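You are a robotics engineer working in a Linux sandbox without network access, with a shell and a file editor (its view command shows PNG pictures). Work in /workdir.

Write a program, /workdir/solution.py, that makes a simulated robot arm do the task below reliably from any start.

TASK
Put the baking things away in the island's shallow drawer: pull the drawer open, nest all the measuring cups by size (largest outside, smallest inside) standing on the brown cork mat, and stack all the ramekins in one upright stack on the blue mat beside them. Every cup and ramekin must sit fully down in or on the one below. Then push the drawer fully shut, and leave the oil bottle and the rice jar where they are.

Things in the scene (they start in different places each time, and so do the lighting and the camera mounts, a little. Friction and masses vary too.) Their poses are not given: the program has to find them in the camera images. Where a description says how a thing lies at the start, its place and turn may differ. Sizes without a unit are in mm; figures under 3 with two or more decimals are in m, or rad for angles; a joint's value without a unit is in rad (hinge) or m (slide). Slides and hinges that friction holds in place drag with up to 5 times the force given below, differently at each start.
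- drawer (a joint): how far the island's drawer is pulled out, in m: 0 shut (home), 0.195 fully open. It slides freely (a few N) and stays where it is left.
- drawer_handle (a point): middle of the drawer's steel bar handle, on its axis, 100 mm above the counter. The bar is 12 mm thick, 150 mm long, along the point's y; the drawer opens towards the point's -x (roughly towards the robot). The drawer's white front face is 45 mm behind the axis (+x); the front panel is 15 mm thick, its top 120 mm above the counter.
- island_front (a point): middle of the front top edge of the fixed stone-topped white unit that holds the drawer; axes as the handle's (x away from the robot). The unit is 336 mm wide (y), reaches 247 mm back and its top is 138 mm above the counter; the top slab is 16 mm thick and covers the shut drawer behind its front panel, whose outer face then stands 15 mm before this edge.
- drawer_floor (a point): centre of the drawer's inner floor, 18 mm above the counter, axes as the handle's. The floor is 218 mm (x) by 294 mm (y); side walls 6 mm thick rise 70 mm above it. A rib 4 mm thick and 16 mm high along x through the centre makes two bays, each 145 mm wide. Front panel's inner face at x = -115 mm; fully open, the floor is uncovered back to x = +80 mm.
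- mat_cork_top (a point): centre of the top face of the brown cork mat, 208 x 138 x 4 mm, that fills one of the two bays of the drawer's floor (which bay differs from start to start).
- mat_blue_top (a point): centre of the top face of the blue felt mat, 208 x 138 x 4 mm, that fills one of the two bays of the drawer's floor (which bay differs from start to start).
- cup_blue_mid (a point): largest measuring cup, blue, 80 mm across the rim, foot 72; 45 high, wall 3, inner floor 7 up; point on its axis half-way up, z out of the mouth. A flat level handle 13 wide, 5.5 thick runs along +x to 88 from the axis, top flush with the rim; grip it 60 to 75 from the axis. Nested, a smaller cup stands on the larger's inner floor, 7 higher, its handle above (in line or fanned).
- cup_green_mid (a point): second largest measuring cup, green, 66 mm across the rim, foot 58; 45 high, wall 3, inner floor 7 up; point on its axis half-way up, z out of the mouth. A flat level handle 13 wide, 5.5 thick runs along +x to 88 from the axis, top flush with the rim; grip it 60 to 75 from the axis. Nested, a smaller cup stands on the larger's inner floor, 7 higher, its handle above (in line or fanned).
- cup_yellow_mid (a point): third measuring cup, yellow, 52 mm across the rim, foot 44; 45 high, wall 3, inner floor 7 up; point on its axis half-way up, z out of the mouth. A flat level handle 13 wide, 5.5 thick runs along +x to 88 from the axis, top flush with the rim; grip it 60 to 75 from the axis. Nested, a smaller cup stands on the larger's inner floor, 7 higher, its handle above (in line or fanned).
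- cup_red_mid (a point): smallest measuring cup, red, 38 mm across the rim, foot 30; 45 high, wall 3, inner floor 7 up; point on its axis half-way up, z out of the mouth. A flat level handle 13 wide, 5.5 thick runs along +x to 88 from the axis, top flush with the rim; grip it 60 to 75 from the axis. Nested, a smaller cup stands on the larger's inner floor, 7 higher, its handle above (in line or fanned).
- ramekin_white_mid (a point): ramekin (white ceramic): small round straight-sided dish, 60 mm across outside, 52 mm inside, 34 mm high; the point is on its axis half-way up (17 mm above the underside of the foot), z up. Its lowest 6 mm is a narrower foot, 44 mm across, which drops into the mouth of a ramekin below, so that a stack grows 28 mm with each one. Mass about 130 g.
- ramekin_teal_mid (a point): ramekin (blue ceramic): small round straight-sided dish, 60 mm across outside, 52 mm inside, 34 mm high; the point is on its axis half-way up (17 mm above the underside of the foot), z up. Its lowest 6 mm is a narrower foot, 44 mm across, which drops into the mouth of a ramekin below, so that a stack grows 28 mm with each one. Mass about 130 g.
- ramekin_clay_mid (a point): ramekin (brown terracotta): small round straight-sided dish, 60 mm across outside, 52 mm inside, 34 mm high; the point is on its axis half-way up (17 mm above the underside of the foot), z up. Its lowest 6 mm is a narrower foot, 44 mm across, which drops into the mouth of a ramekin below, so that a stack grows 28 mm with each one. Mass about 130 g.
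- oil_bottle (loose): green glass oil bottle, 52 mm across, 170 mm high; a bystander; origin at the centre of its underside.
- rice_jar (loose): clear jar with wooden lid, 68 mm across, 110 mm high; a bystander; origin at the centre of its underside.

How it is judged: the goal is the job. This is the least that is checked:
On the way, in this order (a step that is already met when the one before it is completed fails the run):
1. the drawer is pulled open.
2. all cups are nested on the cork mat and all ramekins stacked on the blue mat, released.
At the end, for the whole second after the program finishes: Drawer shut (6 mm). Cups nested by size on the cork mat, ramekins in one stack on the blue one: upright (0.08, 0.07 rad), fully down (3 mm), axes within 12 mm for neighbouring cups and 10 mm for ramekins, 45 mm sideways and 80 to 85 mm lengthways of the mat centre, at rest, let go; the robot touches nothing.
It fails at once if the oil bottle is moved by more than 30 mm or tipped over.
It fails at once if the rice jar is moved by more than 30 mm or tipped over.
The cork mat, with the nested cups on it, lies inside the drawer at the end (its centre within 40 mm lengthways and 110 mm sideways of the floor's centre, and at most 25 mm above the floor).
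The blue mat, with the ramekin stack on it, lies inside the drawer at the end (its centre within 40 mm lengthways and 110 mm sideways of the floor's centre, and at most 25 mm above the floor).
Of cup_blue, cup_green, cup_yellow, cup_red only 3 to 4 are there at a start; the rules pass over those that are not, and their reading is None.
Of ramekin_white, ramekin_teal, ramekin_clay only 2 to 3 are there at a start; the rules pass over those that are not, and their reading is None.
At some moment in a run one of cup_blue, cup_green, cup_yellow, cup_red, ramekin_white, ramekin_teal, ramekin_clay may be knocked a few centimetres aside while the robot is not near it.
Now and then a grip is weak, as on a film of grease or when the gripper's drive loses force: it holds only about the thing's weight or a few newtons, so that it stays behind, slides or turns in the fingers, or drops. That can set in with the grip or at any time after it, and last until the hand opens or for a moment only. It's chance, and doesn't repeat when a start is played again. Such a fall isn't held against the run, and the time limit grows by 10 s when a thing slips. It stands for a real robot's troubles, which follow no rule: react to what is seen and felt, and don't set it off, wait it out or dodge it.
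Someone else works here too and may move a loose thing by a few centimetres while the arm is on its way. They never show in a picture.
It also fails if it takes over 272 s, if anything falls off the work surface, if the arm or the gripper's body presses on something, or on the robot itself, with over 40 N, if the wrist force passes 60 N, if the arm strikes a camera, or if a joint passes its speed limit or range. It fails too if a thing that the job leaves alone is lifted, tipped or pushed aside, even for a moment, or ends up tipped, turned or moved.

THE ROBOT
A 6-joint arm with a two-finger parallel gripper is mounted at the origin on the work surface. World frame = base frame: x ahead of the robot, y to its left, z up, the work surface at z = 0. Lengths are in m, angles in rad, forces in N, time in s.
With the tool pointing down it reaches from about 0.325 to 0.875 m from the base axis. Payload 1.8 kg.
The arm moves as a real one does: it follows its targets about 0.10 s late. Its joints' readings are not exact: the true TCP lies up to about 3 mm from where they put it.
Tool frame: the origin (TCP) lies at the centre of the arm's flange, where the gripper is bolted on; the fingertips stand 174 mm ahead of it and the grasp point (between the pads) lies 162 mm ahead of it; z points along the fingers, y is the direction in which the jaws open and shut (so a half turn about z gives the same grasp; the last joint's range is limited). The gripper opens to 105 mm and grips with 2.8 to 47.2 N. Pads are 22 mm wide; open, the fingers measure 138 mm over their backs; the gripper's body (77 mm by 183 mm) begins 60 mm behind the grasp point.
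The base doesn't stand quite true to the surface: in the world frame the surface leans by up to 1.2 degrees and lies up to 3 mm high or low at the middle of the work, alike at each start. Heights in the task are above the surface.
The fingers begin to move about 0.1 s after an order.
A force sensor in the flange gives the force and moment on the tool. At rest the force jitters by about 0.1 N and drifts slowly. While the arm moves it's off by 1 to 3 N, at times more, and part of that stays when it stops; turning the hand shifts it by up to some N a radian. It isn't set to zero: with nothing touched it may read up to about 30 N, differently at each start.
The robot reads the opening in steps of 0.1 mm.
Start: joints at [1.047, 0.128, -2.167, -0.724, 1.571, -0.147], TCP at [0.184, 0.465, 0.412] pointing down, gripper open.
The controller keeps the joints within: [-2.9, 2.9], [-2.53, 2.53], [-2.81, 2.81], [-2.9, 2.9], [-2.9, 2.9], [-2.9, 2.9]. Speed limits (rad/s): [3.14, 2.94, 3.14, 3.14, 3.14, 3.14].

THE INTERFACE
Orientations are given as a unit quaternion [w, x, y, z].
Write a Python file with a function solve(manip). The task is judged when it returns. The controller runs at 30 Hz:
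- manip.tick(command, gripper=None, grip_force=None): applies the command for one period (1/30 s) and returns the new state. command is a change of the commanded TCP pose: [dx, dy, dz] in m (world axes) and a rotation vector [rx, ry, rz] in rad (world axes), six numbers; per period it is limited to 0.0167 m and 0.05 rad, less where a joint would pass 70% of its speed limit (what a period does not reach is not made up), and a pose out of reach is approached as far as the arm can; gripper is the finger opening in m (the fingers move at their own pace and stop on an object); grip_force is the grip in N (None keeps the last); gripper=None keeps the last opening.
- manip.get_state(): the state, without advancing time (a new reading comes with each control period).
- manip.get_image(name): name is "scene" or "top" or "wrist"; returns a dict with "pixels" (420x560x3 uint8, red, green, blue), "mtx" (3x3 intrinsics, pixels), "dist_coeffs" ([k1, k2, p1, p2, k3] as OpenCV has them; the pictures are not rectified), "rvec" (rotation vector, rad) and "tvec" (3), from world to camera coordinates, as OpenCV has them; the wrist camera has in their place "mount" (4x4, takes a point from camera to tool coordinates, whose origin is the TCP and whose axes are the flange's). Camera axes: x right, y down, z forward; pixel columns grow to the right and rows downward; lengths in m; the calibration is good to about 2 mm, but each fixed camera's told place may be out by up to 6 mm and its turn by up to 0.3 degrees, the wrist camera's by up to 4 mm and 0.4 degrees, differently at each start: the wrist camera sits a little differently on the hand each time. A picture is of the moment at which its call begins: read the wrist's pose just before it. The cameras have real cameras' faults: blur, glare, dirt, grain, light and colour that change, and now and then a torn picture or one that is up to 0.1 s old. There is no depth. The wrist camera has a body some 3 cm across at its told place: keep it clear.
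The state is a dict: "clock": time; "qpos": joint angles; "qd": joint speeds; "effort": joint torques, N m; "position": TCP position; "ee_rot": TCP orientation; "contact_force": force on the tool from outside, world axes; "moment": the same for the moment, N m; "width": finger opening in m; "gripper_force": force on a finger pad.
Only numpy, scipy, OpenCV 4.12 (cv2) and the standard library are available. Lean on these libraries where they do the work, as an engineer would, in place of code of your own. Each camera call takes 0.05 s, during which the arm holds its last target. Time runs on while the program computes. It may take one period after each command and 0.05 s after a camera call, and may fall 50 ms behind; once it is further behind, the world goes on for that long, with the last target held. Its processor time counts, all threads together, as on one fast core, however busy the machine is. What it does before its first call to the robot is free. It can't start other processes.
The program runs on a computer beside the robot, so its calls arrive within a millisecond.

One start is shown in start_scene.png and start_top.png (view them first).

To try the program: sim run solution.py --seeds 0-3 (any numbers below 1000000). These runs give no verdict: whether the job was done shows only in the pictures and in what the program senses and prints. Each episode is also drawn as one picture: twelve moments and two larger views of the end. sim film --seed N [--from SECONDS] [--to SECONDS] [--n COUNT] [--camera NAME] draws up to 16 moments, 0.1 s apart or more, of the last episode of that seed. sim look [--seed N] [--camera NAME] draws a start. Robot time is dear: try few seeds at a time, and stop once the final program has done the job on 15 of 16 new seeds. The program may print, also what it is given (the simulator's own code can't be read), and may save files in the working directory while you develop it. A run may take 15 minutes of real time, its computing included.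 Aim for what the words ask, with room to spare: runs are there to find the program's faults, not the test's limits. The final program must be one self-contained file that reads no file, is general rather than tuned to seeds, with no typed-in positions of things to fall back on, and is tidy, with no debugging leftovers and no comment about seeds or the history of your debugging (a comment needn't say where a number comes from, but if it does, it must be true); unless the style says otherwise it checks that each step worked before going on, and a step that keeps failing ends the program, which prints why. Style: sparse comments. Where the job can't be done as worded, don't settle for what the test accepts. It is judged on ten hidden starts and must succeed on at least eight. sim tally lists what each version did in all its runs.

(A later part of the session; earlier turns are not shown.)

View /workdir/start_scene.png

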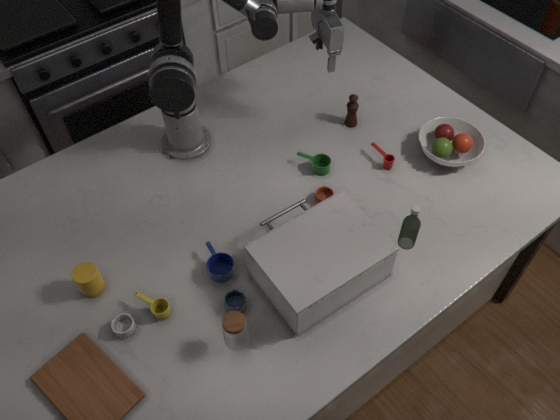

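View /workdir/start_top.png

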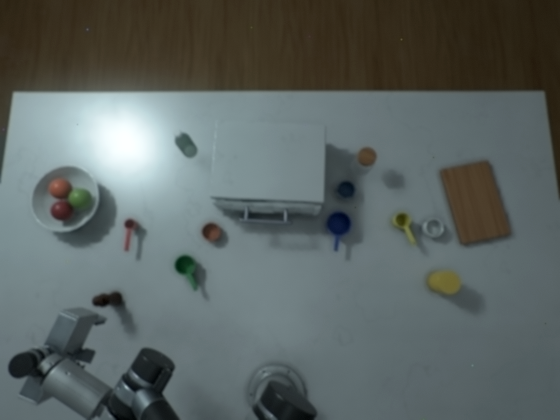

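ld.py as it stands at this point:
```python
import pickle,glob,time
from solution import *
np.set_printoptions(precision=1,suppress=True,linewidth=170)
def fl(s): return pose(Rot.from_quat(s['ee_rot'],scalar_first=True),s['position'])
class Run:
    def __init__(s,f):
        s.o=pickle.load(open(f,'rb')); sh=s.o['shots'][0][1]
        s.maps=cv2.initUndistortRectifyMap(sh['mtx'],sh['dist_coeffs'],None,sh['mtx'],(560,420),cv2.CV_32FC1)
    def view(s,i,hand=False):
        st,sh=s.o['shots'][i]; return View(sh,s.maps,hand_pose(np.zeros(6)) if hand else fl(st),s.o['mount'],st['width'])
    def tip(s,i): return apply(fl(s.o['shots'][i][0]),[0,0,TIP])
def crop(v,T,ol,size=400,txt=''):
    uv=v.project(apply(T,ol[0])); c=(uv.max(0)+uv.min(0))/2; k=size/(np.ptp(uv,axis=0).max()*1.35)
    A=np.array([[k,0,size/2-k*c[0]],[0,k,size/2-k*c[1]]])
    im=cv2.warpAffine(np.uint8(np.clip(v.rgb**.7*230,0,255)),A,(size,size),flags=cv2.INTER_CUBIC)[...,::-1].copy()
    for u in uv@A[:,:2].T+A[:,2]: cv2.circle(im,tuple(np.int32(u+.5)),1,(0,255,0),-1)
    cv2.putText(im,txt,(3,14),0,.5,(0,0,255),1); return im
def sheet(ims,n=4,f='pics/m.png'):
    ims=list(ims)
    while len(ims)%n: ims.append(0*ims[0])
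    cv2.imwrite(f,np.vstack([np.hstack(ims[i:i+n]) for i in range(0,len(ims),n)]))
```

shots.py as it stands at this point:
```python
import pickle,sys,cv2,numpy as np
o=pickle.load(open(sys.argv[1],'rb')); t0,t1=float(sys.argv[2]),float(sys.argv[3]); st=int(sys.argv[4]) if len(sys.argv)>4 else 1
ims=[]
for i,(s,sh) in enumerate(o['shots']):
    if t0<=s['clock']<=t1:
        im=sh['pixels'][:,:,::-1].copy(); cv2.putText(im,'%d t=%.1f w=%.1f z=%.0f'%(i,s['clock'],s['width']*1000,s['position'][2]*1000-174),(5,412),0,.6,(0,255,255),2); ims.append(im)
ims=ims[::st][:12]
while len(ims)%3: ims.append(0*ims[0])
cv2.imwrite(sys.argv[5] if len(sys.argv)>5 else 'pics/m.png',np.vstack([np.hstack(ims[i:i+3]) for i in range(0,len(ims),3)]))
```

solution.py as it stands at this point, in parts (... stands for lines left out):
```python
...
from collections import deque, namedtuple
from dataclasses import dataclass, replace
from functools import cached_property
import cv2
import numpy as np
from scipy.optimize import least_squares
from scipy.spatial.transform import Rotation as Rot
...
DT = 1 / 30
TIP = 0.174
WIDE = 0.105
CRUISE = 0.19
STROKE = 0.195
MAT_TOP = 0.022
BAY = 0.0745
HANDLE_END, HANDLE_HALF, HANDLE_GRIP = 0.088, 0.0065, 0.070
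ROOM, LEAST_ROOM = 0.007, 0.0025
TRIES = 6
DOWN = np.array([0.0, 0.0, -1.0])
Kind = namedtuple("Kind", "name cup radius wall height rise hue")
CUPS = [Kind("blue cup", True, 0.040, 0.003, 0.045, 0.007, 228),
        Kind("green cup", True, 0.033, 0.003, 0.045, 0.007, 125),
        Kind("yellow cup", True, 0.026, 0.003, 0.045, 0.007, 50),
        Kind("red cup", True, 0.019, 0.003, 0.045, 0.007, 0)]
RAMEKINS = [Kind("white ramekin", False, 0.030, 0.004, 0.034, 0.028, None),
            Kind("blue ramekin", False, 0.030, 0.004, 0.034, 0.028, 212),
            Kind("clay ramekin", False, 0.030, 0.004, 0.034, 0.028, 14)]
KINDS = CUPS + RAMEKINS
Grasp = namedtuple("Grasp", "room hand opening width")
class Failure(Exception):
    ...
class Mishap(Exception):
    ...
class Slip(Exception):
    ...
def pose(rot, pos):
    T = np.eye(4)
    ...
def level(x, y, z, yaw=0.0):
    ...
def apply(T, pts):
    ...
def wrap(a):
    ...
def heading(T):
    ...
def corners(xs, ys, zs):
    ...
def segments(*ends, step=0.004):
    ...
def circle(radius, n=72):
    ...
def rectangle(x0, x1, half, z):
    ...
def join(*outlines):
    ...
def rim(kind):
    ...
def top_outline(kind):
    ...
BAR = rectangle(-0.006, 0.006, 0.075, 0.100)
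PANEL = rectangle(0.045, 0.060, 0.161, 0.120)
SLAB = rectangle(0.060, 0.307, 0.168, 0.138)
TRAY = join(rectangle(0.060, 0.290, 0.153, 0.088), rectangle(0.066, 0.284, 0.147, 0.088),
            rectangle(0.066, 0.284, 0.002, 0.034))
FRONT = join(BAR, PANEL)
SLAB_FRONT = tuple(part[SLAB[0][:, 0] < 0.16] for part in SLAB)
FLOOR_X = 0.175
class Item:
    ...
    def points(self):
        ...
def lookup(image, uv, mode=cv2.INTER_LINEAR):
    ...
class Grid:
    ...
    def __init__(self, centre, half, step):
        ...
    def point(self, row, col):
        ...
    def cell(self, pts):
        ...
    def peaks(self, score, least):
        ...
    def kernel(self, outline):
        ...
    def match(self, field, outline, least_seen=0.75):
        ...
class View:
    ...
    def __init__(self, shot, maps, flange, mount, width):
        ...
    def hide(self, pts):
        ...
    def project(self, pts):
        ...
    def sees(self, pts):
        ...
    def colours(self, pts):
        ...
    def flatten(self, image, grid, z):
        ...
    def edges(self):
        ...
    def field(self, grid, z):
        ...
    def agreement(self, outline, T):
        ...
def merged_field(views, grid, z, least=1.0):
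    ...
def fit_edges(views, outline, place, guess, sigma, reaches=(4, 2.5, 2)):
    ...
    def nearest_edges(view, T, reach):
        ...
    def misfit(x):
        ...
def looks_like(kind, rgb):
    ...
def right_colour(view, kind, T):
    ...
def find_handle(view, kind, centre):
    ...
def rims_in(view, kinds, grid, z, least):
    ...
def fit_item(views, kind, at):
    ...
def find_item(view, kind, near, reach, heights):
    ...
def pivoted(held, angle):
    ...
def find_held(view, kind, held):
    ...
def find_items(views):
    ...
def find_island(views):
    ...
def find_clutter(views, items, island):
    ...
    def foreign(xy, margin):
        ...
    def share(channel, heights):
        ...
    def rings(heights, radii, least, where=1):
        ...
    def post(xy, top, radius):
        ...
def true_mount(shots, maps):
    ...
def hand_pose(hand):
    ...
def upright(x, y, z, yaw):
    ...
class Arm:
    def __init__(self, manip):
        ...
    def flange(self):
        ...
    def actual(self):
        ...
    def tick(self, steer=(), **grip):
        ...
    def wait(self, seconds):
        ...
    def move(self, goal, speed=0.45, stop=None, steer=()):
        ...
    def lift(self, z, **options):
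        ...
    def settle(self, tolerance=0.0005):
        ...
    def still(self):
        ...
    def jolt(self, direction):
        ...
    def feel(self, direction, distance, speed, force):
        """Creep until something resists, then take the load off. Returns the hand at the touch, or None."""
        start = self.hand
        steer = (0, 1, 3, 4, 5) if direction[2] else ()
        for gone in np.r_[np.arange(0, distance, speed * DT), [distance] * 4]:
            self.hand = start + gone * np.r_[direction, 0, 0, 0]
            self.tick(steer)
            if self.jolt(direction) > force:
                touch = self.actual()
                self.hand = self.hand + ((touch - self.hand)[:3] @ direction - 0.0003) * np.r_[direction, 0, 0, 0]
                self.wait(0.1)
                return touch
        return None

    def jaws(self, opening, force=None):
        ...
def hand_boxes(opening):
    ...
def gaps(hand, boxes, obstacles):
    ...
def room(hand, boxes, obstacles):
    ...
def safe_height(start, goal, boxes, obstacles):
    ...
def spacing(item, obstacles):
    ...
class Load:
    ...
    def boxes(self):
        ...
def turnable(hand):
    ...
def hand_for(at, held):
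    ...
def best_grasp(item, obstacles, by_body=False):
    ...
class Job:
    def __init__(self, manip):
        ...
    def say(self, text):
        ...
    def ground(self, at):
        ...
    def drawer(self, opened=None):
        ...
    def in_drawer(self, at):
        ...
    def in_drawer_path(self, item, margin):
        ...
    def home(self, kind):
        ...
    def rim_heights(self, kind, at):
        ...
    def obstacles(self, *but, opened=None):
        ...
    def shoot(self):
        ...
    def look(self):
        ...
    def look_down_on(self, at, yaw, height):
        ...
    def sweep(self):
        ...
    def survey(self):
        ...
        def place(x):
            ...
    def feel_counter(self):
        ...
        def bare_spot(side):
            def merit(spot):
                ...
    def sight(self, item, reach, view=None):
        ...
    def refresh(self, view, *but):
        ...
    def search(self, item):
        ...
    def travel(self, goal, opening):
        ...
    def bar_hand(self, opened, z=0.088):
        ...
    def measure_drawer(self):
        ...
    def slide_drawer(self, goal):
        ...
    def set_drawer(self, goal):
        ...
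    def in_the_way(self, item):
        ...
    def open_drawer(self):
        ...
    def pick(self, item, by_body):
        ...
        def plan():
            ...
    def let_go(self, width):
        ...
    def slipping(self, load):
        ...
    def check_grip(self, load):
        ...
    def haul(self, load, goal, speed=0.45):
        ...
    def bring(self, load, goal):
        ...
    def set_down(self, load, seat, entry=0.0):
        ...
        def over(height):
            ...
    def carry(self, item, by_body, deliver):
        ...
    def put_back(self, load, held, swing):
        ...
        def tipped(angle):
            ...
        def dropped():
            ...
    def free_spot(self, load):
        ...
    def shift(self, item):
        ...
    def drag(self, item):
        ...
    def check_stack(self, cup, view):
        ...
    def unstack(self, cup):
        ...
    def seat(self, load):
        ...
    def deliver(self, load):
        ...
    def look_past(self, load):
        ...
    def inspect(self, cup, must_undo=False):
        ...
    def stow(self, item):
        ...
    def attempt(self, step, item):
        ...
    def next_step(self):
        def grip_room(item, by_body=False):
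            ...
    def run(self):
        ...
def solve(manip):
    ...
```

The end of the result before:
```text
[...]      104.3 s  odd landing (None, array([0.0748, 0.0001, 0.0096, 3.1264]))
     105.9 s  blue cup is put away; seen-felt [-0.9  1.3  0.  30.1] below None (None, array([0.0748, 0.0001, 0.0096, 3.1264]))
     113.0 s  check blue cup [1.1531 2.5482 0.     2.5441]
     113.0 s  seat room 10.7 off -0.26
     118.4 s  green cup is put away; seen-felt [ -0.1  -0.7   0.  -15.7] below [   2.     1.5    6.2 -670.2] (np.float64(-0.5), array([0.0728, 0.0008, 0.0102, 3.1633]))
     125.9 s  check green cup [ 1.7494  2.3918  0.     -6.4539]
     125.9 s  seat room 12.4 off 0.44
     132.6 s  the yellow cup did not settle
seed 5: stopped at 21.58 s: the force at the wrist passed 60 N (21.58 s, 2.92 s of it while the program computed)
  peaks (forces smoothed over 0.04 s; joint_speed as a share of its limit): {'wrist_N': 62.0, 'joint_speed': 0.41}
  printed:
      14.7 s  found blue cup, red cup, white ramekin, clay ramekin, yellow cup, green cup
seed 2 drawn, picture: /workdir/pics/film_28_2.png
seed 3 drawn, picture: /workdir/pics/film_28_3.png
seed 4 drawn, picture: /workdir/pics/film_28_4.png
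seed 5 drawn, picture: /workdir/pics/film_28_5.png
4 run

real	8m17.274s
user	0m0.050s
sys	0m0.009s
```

```bash
cd /workdir; cat > mkdev.sh <<'E'
cat solution.py > dev.py
echo "LIMIT=${1:-1000}" >> dev.py
cat >> dev.py <<'X'

import pickle, time, traceback, os
def solve(manip):
    np.set_printoptions(precision=4,suppress=True,linewidth=200)
    d='d/r%d'%(time.time_ns()//1000000%10**8); os.makedirs(d); print(d); lf=open(d+'/log','wb',buffering=0)
    class M:
        n=0; job=None
        def tick(s,*a,**k):
            st=manip.tick(*a,**k); a=s.job.arm; lf.write(np.r_[st['clock'],a.hand,st['position'],st['ee_rot'],st['contact_force'],st['width'],st['gripper_force'],a.trim,st['moment']].tobytes())
            if st['clock']>LIMIT: raise Failure('dev limit')
            return st
        def get_state(s): return manip.get_state()
        def get_image(s,n):
            st=manip.get_state(); im=manip.get_image(n); j=s.job
            with open(d+'/%03d.pkl'%s.n,'wb') as f: pickle.dump((st,im,j and dict(mount=j.mount,island=j.island,clutter=j.clutter if s.n<16 else None,plane=j.plane)),f)
            s.n+=1; return im
    m=M(); job=m.job=Job(m)
    try: job.run()
    except Failure as f: print('stopped:',f)
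    except Exception: traceback.print_exc(file=__import__('sys').stdout)
X
E
python3 - <<'E'
s=open('ld.py').read()
s=s.replace("s.o=pickle.load(open(f,'rb')); sh","A=[pickle.load(open(g,'rb')) for g in sorted(glob.glob(f+'/*.pkl'))]; s.o=dict(A[-1][2],shots=[a[:2] for a in A],clutter=next((a[2]['clutter'] for a in A[1:] if a[2]['clutter'] is not None),None)); s.L=np.fromfile(f+'/log').reshape(-1,28); sh")
s+='''
def trace(r,t0,t1,step=1):
    L=r.L[(r.L[:,0]>=t0)&(r.L[:,0]<=t1)]; f0=L[0,14:17]
    for l in L[::step]:
        tip=apply(pose(Rot.from_quat(l[10:14],scalar_first=True),l[7:10]),[0,0,TIP])
        print('%.2f'%l[0],l[1:4]*1000,'err',(tip-l[1:4])*1000,'F',l[14:17]-f0,'w %.1f %.1f'%(l[17]*1000,l[18]),'trim',l[19:22]*1000)
'''
open('ld.py','w').write(s)
s=open('shots.py').read()
s=s.replace("o=pickle.load(open(sys.argv[1],'rb'))","from ld import Run; o=Run(sys.argv[1]).o"); open('shots.py','w').write(s)
s=open('solution.py').read()
a=s.index("                self.hand = self.hand + ((touch"); b=s.index("                return touch")
s=s[:a]+'''                self.hand = self.hand + ((touch - self.hand)[:3] @ direction - 0.001) * np.r_[direction, 0, 0, 0]
                self.wait(0.1)
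                for _ in range(15):
                    if (rest - self.forces[-1]) @ direction < force:
                        break
                    self.hand = self.hand - 0.0002 * np.r_[direction, 0, 0, 0]
                    self.tick()
'''+s[b:]
s=s.replace("                touch = self.actual()\n","                touch, rest = self.actual(), self.forces[0]\n")
open('solution.py','w').write(s)
E
rm d/r_*; sh mkdev.sh 73; time sim run dev.py --seeds 4
```

```text
seed 4: ran (74.33 s, 1.89 s of it while the program computed)
  peaks (forces smoothed over 0.04 s; joint_speed as a share of its limit): {'wrist_N': 23.5, 'joint_speed': 0.54}
  printed:
    d/r18563889
      14.7 s  found red cup, blue cup, green cup, yellow cup, blue ramekin, white ramekin
      30.9 s  plane [ 5.4476 -2.53   -2.4707]
      44.4 s  drawer is 193.8 mm out 195.0
      50.6 s  seat room 17.6 off 0.00
      56.0 s  odd landing (None, array([-0.0002,  0.0011,  0.0196,  0.84  ]))
      57.9 s  blue ramekin is put away; seen-felt [   2.5    0.4    0.  -845.5] below None (None, array([-0.0002,  0.0011,  0.0196,  0.84  ]))
      65.7 s  check blue ramekin [0.2807 2.3363 0.     0.    ]
      65.7 s  seat room 7.6 off 0.00
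      71.7 s  the white ramekin did not settle
    stopped: dev limit
seed 4 drawn, picture: /workdir/pics/film_29_4.png
1 run

real	2m27.498s
user	0m0.109s
sys	0m0.049s
```

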